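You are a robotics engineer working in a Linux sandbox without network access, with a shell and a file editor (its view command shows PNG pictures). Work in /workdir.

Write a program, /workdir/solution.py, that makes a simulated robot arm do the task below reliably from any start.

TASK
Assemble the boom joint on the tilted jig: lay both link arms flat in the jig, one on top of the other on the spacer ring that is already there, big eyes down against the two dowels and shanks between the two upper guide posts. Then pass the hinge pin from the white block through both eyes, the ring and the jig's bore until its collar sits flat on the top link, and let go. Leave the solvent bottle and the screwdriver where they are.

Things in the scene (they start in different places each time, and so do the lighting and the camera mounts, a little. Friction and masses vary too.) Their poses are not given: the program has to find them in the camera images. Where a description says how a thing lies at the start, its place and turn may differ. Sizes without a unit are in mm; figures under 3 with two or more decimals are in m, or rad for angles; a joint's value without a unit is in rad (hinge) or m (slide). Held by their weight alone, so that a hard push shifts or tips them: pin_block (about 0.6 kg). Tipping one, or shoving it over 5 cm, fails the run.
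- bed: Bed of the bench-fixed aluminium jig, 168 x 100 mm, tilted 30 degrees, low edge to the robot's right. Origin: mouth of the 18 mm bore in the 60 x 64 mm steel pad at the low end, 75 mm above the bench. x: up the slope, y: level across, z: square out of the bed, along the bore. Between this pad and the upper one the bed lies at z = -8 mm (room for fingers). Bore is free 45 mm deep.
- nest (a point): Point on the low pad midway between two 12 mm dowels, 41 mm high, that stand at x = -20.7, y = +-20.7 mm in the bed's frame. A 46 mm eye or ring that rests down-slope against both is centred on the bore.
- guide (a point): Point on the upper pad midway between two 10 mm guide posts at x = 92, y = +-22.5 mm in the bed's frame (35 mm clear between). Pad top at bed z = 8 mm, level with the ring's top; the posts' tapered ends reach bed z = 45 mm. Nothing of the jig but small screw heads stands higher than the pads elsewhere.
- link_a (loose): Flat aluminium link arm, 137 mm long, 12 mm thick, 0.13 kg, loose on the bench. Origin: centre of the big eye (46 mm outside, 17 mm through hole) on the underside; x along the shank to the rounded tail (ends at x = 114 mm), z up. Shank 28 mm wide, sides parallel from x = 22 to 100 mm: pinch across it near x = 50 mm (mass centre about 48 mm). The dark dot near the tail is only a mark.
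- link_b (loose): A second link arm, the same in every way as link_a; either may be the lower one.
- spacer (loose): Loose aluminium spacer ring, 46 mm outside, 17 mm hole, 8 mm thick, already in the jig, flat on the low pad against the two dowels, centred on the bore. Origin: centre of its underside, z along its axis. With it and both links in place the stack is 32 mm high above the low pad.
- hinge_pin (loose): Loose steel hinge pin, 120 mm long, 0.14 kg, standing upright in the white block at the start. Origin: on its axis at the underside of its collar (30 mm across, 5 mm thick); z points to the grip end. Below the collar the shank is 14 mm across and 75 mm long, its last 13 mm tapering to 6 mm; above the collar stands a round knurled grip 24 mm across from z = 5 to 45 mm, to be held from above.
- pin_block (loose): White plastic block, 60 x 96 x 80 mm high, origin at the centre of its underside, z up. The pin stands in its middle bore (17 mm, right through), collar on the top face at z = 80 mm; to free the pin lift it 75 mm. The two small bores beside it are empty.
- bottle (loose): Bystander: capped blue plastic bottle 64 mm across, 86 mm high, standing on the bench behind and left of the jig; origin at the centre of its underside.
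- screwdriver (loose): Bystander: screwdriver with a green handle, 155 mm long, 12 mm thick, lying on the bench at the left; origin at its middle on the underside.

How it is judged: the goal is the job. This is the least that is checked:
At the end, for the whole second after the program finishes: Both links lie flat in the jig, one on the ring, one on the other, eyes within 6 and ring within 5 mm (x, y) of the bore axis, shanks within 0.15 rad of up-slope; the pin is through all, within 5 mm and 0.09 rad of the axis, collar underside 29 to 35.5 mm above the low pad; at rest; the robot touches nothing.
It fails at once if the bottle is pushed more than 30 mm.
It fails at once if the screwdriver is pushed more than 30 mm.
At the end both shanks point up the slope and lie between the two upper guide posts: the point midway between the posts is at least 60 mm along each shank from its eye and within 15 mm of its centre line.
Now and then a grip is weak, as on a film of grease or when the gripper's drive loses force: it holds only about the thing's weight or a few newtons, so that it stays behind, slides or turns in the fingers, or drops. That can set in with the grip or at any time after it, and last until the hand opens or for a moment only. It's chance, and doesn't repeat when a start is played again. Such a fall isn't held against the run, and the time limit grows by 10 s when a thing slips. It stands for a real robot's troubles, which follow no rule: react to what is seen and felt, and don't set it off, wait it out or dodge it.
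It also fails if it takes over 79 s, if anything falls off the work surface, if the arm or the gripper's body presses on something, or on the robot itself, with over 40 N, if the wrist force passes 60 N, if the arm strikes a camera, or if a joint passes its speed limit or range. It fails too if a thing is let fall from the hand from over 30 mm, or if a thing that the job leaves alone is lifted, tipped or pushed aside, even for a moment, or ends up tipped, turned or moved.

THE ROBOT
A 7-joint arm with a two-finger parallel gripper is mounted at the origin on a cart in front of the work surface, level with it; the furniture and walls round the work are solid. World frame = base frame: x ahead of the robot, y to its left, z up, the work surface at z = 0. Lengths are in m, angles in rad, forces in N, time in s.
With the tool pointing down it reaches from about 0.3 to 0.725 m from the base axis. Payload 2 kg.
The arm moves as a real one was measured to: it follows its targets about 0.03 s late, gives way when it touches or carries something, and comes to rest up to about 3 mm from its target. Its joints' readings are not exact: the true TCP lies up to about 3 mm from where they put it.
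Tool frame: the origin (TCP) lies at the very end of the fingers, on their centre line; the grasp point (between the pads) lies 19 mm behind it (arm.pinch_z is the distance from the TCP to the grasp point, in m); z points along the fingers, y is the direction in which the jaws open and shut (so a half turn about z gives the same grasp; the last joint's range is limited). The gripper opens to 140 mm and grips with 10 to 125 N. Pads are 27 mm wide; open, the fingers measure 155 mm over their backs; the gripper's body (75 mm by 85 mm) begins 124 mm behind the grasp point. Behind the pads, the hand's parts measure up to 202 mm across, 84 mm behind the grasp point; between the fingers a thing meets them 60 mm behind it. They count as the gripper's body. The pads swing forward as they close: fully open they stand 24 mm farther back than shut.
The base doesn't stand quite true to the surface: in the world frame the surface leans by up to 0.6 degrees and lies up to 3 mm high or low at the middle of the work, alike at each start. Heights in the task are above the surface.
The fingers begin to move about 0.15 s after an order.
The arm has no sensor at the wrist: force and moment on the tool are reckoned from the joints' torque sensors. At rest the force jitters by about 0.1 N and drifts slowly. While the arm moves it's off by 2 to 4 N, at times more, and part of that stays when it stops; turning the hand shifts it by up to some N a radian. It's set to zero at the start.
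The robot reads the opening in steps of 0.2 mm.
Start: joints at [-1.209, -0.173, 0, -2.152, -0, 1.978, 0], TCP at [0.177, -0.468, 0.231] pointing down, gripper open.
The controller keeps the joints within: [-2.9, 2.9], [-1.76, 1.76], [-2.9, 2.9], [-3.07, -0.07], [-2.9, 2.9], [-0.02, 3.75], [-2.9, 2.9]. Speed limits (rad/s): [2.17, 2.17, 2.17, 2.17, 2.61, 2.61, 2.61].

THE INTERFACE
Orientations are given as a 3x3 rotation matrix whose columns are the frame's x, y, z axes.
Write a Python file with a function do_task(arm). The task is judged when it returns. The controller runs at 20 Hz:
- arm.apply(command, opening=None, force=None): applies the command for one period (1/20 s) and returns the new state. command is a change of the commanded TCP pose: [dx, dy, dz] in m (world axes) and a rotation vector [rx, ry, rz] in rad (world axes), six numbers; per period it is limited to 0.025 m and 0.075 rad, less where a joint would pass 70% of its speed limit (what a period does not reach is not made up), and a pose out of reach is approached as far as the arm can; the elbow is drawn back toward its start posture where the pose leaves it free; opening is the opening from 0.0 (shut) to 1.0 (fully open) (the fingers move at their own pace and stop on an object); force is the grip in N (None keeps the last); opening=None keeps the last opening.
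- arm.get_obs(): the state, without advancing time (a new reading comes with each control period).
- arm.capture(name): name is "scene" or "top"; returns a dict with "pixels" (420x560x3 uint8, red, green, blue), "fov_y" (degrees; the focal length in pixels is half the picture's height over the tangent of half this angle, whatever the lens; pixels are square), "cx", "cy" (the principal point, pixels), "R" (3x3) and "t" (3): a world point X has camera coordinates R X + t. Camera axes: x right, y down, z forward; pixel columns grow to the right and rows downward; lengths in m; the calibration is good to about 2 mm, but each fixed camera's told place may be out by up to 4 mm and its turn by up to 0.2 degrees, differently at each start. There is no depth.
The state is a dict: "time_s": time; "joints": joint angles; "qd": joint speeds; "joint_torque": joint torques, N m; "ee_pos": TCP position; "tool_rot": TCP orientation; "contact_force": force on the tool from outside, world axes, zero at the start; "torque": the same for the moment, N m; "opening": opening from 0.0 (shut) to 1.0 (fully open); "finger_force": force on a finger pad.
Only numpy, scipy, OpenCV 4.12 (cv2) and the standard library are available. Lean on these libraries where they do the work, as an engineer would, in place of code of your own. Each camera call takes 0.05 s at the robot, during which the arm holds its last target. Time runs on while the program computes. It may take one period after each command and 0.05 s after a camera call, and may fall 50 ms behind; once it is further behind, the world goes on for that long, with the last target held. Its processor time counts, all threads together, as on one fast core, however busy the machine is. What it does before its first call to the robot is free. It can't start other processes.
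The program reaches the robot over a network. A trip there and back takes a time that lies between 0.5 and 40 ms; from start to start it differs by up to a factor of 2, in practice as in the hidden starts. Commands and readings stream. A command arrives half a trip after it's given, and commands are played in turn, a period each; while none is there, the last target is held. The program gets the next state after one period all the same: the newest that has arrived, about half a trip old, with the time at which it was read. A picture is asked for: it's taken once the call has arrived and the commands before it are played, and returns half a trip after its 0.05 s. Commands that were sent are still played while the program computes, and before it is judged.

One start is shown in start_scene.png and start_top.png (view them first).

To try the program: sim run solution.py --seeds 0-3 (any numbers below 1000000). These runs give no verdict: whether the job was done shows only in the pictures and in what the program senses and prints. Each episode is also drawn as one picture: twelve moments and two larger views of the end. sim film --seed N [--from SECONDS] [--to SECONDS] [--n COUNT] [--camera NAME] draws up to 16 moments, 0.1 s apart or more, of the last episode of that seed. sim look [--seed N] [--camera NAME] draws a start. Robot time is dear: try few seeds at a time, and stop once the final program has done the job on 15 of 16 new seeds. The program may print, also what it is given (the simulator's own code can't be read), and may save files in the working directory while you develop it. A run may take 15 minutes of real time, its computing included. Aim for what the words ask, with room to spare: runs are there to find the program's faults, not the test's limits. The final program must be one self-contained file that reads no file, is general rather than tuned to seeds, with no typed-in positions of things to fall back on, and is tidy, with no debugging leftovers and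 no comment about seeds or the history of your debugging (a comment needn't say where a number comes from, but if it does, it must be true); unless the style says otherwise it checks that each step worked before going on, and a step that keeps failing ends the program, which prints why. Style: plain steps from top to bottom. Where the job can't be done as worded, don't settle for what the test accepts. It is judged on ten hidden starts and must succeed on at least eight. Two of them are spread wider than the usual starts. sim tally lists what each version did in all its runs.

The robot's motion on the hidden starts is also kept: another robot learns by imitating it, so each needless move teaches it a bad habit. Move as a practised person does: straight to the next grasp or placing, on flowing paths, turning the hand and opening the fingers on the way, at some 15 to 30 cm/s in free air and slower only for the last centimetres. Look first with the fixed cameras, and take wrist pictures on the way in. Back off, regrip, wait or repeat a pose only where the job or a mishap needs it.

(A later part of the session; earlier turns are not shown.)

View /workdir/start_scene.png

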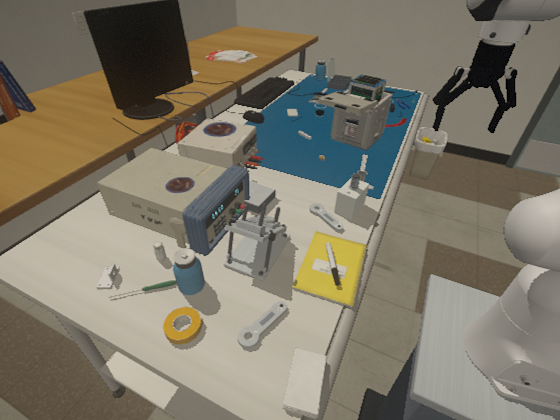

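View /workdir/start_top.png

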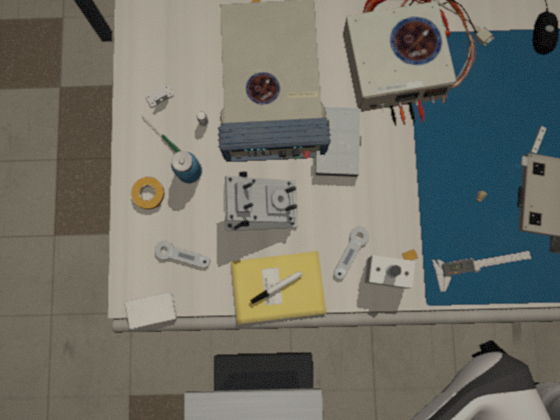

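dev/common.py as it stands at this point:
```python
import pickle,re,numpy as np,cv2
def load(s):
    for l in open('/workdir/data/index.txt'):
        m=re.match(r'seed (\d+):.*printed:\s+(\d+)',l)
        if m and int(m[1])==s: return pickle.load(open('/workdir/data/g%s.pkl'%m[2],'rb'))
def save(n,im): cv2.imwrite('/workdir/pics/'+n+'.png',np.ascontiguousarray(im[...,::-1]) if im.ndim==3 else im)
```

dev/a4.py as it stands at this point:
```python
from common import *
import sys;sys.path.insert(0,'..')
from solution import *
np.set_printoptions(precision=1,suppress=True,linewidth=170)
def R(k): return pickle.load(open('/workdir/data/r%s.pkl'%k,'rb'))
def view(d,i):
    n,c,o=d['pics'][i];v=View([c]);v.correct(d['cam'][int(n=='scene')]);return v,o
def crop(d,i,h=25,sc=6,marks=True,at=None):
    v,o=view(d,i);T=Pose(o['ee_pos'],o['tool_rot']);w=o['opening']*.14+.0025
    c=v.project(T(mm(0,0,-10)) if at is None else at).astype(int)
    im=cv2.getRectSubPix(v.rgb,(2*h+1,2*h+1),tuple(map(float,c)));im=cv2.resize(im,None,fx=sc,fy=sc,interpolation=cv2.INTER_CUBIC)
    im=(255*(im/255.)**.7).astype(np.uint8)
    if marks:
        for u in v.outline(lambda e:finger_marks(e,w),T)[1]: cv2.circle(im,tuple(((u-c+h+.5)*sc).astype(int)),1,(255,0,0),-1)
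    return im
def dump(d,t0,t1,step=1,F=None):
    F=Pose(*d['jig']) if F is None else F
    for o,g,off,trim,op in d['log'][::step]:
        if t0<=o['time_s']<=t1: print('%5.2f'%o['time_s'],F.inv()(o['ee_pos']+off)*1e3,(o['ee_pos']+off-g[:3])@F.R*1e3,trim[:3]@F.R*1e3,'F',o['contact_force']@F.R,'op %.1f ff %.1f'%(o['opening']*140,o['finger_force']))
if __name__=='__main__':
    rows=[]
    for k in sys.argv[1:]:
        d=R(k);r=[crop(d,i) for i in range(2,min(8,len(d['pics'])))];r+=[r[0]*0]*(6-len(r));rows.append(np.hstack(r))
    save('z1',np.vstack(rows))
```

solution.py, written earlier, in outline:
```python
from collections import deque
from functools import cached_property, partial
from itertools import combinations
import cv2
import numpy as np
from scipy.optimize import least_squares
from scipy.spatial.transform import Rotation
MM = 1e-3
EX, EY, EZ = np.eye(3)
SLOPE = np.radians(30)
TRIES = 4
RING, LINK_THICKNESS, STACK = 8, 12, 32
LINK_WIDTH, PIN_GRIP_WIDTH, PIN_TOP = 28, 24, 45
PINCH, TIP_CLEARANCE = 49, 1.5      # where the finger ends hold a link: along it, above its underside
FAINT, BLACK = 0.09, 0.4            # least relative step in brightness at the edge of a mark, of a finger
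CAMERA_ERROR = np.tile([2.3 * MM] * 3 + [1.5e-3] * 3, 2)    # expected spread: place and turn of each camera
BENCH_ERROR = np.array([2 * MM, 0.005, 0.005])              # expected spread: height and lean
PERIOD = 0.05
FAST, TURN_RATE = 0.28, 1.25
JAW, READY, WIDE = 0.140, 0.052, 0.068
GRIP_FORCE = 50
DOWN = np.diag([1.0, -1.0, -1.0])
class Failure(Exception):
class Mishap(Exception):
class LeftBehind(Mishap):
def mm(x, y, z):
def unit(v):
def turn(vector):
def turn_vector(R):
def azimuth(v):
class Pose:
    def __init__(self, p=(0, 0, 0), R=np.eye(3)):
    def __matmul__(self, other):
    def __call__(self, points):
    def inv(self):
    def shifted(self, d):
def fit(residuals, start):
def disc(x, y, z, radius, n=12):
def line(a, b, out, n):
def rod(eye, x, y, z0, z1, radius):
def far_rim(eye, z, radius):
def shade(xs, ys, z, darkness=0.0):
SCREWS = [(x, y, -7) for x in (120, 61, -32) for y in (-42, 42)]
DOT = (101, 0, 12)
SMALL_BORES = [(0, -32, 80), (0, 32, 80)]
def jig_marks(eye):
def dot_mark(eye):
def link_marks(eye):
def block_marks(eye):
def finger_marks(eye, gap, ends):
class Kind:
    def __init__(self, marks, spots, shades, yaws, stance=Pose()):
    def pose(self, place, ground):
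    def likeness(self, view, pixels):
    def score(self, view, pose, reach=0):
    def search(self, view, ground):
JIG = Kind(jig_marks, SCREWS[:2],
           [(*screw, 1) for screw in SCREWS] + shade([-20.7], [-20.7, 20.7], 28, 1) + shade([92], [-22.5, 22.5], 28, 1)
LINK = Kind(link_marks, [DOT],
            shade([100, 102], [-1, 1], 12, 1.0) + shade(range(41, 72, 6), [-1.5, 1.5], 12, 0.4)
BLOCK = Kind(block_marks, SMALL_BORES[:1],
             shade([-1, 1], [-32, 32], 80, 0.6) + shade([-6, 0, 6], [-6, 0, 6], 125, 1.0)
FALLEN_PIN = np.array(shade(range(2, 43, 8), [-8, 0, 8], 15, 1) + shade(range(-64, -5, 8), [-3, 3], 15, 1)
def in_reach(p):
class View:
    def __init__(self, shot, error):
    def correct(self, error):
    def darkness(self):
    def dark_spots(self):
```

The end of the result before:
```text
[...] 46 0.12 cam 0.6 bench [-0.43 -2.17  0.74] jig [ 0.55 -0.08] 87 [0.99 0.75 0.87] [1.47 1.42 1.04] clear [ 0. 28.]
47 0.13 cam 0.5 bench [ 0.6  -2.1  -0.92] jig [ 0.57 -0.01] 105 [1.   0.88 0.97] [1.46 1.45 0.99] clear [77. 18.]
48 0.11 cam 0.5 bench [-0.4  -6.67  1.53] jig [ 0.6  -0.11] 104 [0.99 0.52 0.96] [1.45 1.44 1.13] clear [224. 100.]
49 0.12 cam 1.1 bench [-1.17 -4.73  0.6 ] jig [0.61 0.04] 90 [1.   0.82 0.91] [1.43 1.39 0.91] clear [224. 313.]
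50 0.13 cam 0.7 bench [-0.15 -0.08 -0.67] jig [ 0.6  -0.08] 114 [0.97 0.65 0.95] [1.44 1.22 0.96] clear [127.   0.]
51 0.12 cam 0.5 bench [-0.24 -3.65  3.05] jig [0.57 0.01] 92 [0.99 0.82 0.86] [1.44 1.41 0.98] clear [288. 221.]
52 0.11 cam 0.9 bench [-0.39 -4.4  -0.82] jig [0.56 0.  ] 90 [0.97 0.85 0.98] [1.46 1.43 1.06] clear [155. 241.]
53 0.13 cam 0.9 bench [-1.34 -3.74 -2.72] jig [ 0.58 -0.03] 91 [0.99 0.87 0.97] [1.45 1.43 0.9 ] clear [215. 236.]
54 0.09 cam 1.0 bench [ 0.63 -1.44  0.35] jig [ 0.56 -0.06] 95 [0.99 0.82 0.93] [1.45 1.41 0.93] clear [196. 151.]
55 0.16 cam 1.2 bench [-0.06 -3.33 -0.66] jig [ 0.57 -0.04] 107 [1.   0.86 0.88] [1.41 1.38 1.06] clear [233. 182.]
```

```bash
cd /workdir/dev; python3 -c "
from common import *
S=[11,31,33,38,41,46,50,5,45]
ims=[cv2.resize(load(s)['top'][0]['pixels'][140:330,110:450],None,fx=1.9,fy=1.9,interpolation=cv2.INTER_CUBIC) for s in S]
save('z1',np.vstack([np.hstack(ims[i:i+3]) for i in (0,3,6)]))
import sys;sys.path.insert(0,'..')
from solution import *
class A:
    def __init__(s,d): s.d=d
    def capture(s,n): return s.d[n][0]
ims=[]
for s in (9,11,45,48,17,31,12,33):
    d=load(s);sc=Scene(A(d));v=sc.first_views[1];c=v.project(sc.jig(mm(50,0,-10))).astype(int);h=40;k=6
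    im=cv2.resize(cv2.getRectSubPix(d['scene'][0]['pixels'],(2*h+1,2*h+1),tuple(map(float,c))),None,fx=k,fy=k,interpolation=cv2.INTER_CUBIC)
    for u in v.outline(jig_marks,sc.jig)[1]: cv2.circle(im,tuple(((u-c+h+.5)*k).astype(int)),1,(255,0,0),-1)
    ims.append(im)
save('z2',np.vstack([np.hstack(ims[:4]),np.hstack(ims[4:])]))
"
```

View /workdir/pics/z1.png

View /workdir/pics/z2.png

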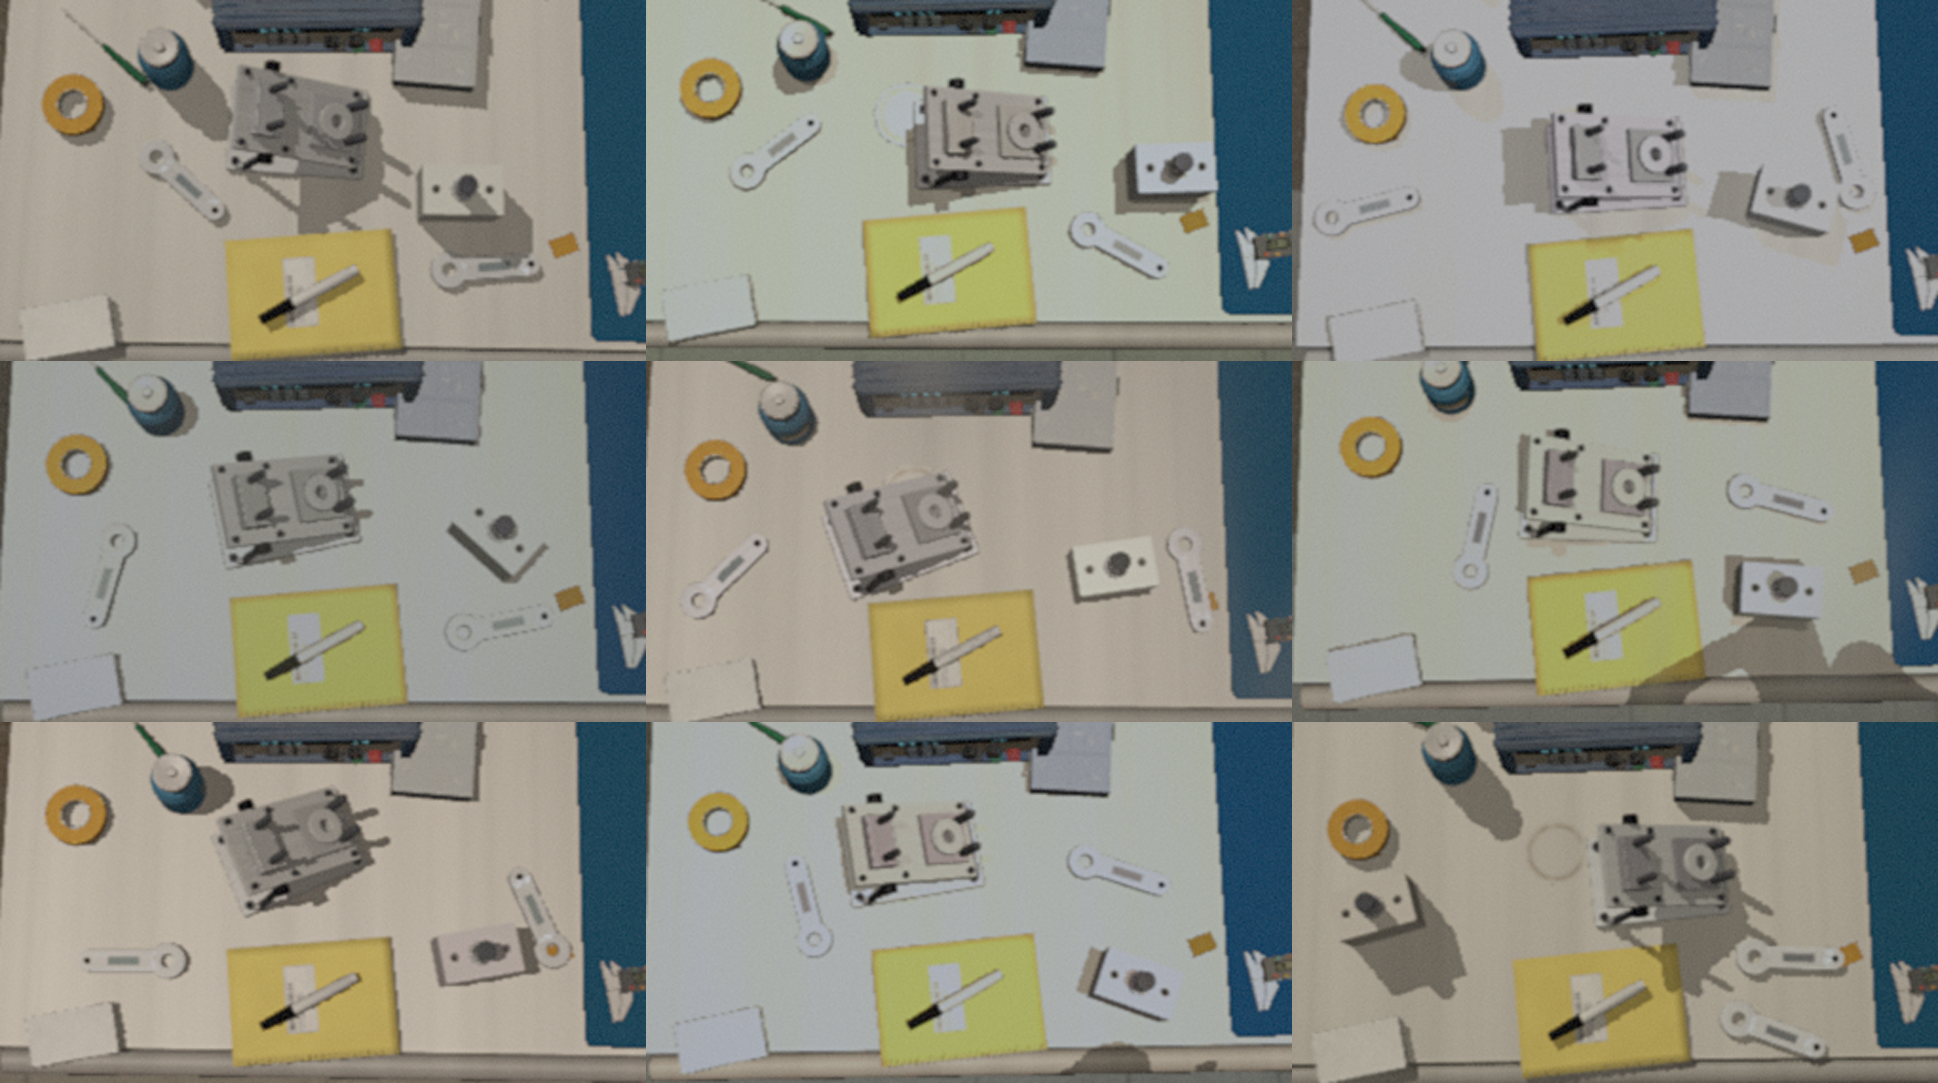

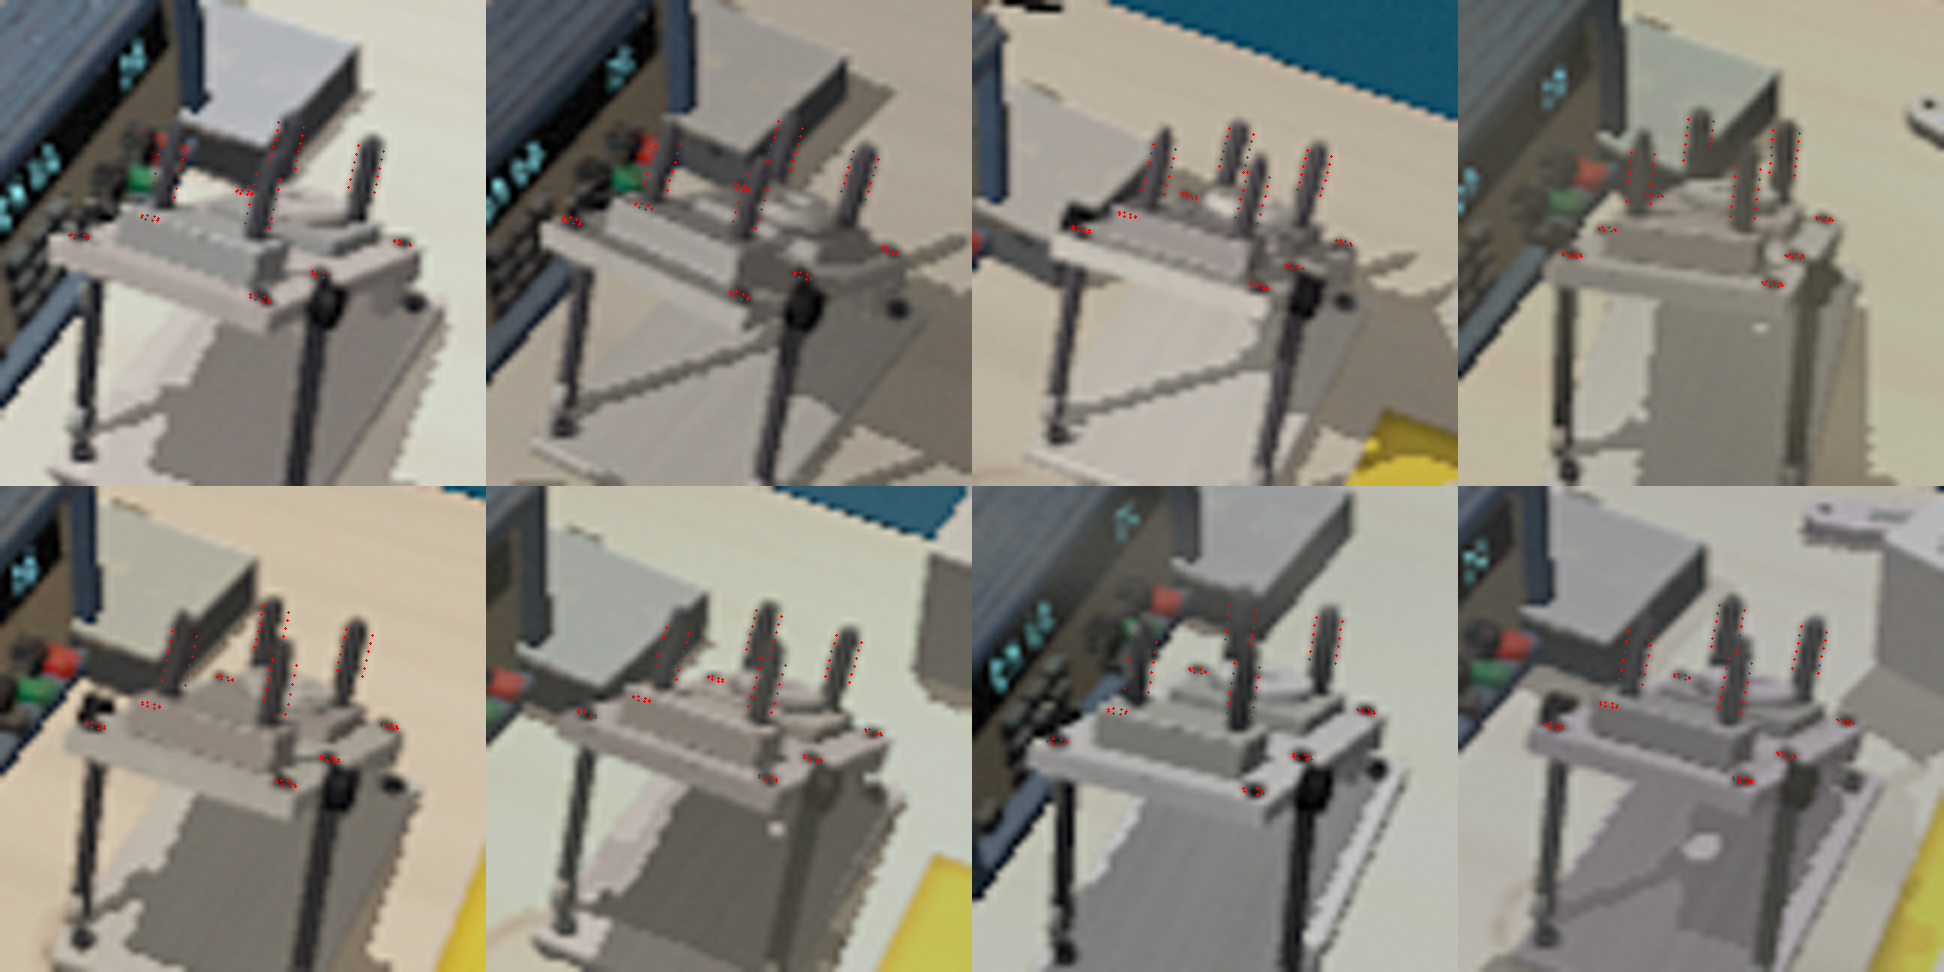

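```bash
cd /workdir; (cat solution.py; cat <<'E'
import pickle
def do_task(arm):
    sc=Scene(arm);r=Robot(arm);out=[]
    T=Pose([.42,.16,.24],turn(.6*EX)@turn(np.radians(112)*EZ)@DOWN)
    r.fingers(READY);r.move([(as_state(T),FAST)]);r.wait(4)
    out.append((arm.capture('scene'),r.obs))
    r.move([(as_state(T@Pose(R=turn(np.pi/2*EZ))),FAST)]);r.wait(4)
    out.append((arm.capture('scene'),r.obs))
    pickle.dump((out,sc.camera_errors),open('/workdir/data/hand.pkl','wb'))
E
) > dev/run.py; sim run dev/run.py --seeds 8; cd dev; python3 -c "
from a4 import *
out,ce=pickle.load(open('../data/hand.pkl','rb'));ims=[]
for k,(c,o) in enumerate(out):
    v=View(c,ce[1]);T=Pose(o['ee_pos'],o['tool_rot']);print(T.inv()(v.pose.p))
    a,z=np.meshgrid(np.arange(-100,100,.25),np.arange(-230,20,.25))
    P=np.stack([0*a,a,z] if k==0 else [a,0*a,z],-1)*MM
    im=cv2.remap(c['pixels'],v.project(T(P)).astype(np.float32),None,cv2.INTER_CUBIC);im=(255*(im/255.)**.6).astype(np.uint8)
    for x in range(0,800,80):
        for y in range(40,1000,80): cv2.circle(im,(x,y),2,(255,0,0),-1)
    ims.append(im)
save('z1',np.hstack(ims))
class A:
    def __init__(s,d): s.d=d
    def capture(s,n): return s.d[n][0]
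D=[]
for s in range(56):
    d=load(s);sc=Scene(A(d));h=cv2.cvtColor(d['top'][0]['pixels'],cv2.COLOR_RGB2HSV)
    m=((h[...,0]>90)&(h[...,0]<115)&(h[...,1]>90)).astype(np.uint8);m[:,218:]=0;m[:120]=0;m[260:]=0
    p=sc.first_views[0].on_plane(np.argwhere(m)[:,::-1].mean(0)[None],Pose(),.04)[0]
    D.append(min(np.linalg.norm((l(mm(49,0,0))-p)[:2]) for l in sc.links))
print(np.sort(D)[:10]*1e3)
"
```

View /workdir/pics/z1.png

```text
seed 8: ran (6.57 s, 0.12 s of it while the program computed)
  peaks (forces smoothed over 0.04 s; joint_speed as a share of its limit): {'wrist_N': 2.65, 'joint_speed': 0.49}
seed 8 drawn, picture: /workdir/pics/film_80_8.png
1 run
[ 0.6  0.1 -0.2]
[ 0.1 -0.6 -0.2]
[ 91.6 113.7 138.7 159.5 174.3 177.6 180.4 182.4 192.8 193.9]
<string>:20: RuntimeWarning: Mean of empty slice.
numpy/_core/_methods.py:136: RuntimeWarning: invalid value encountered in divide
  ret = um.true_divide(
```

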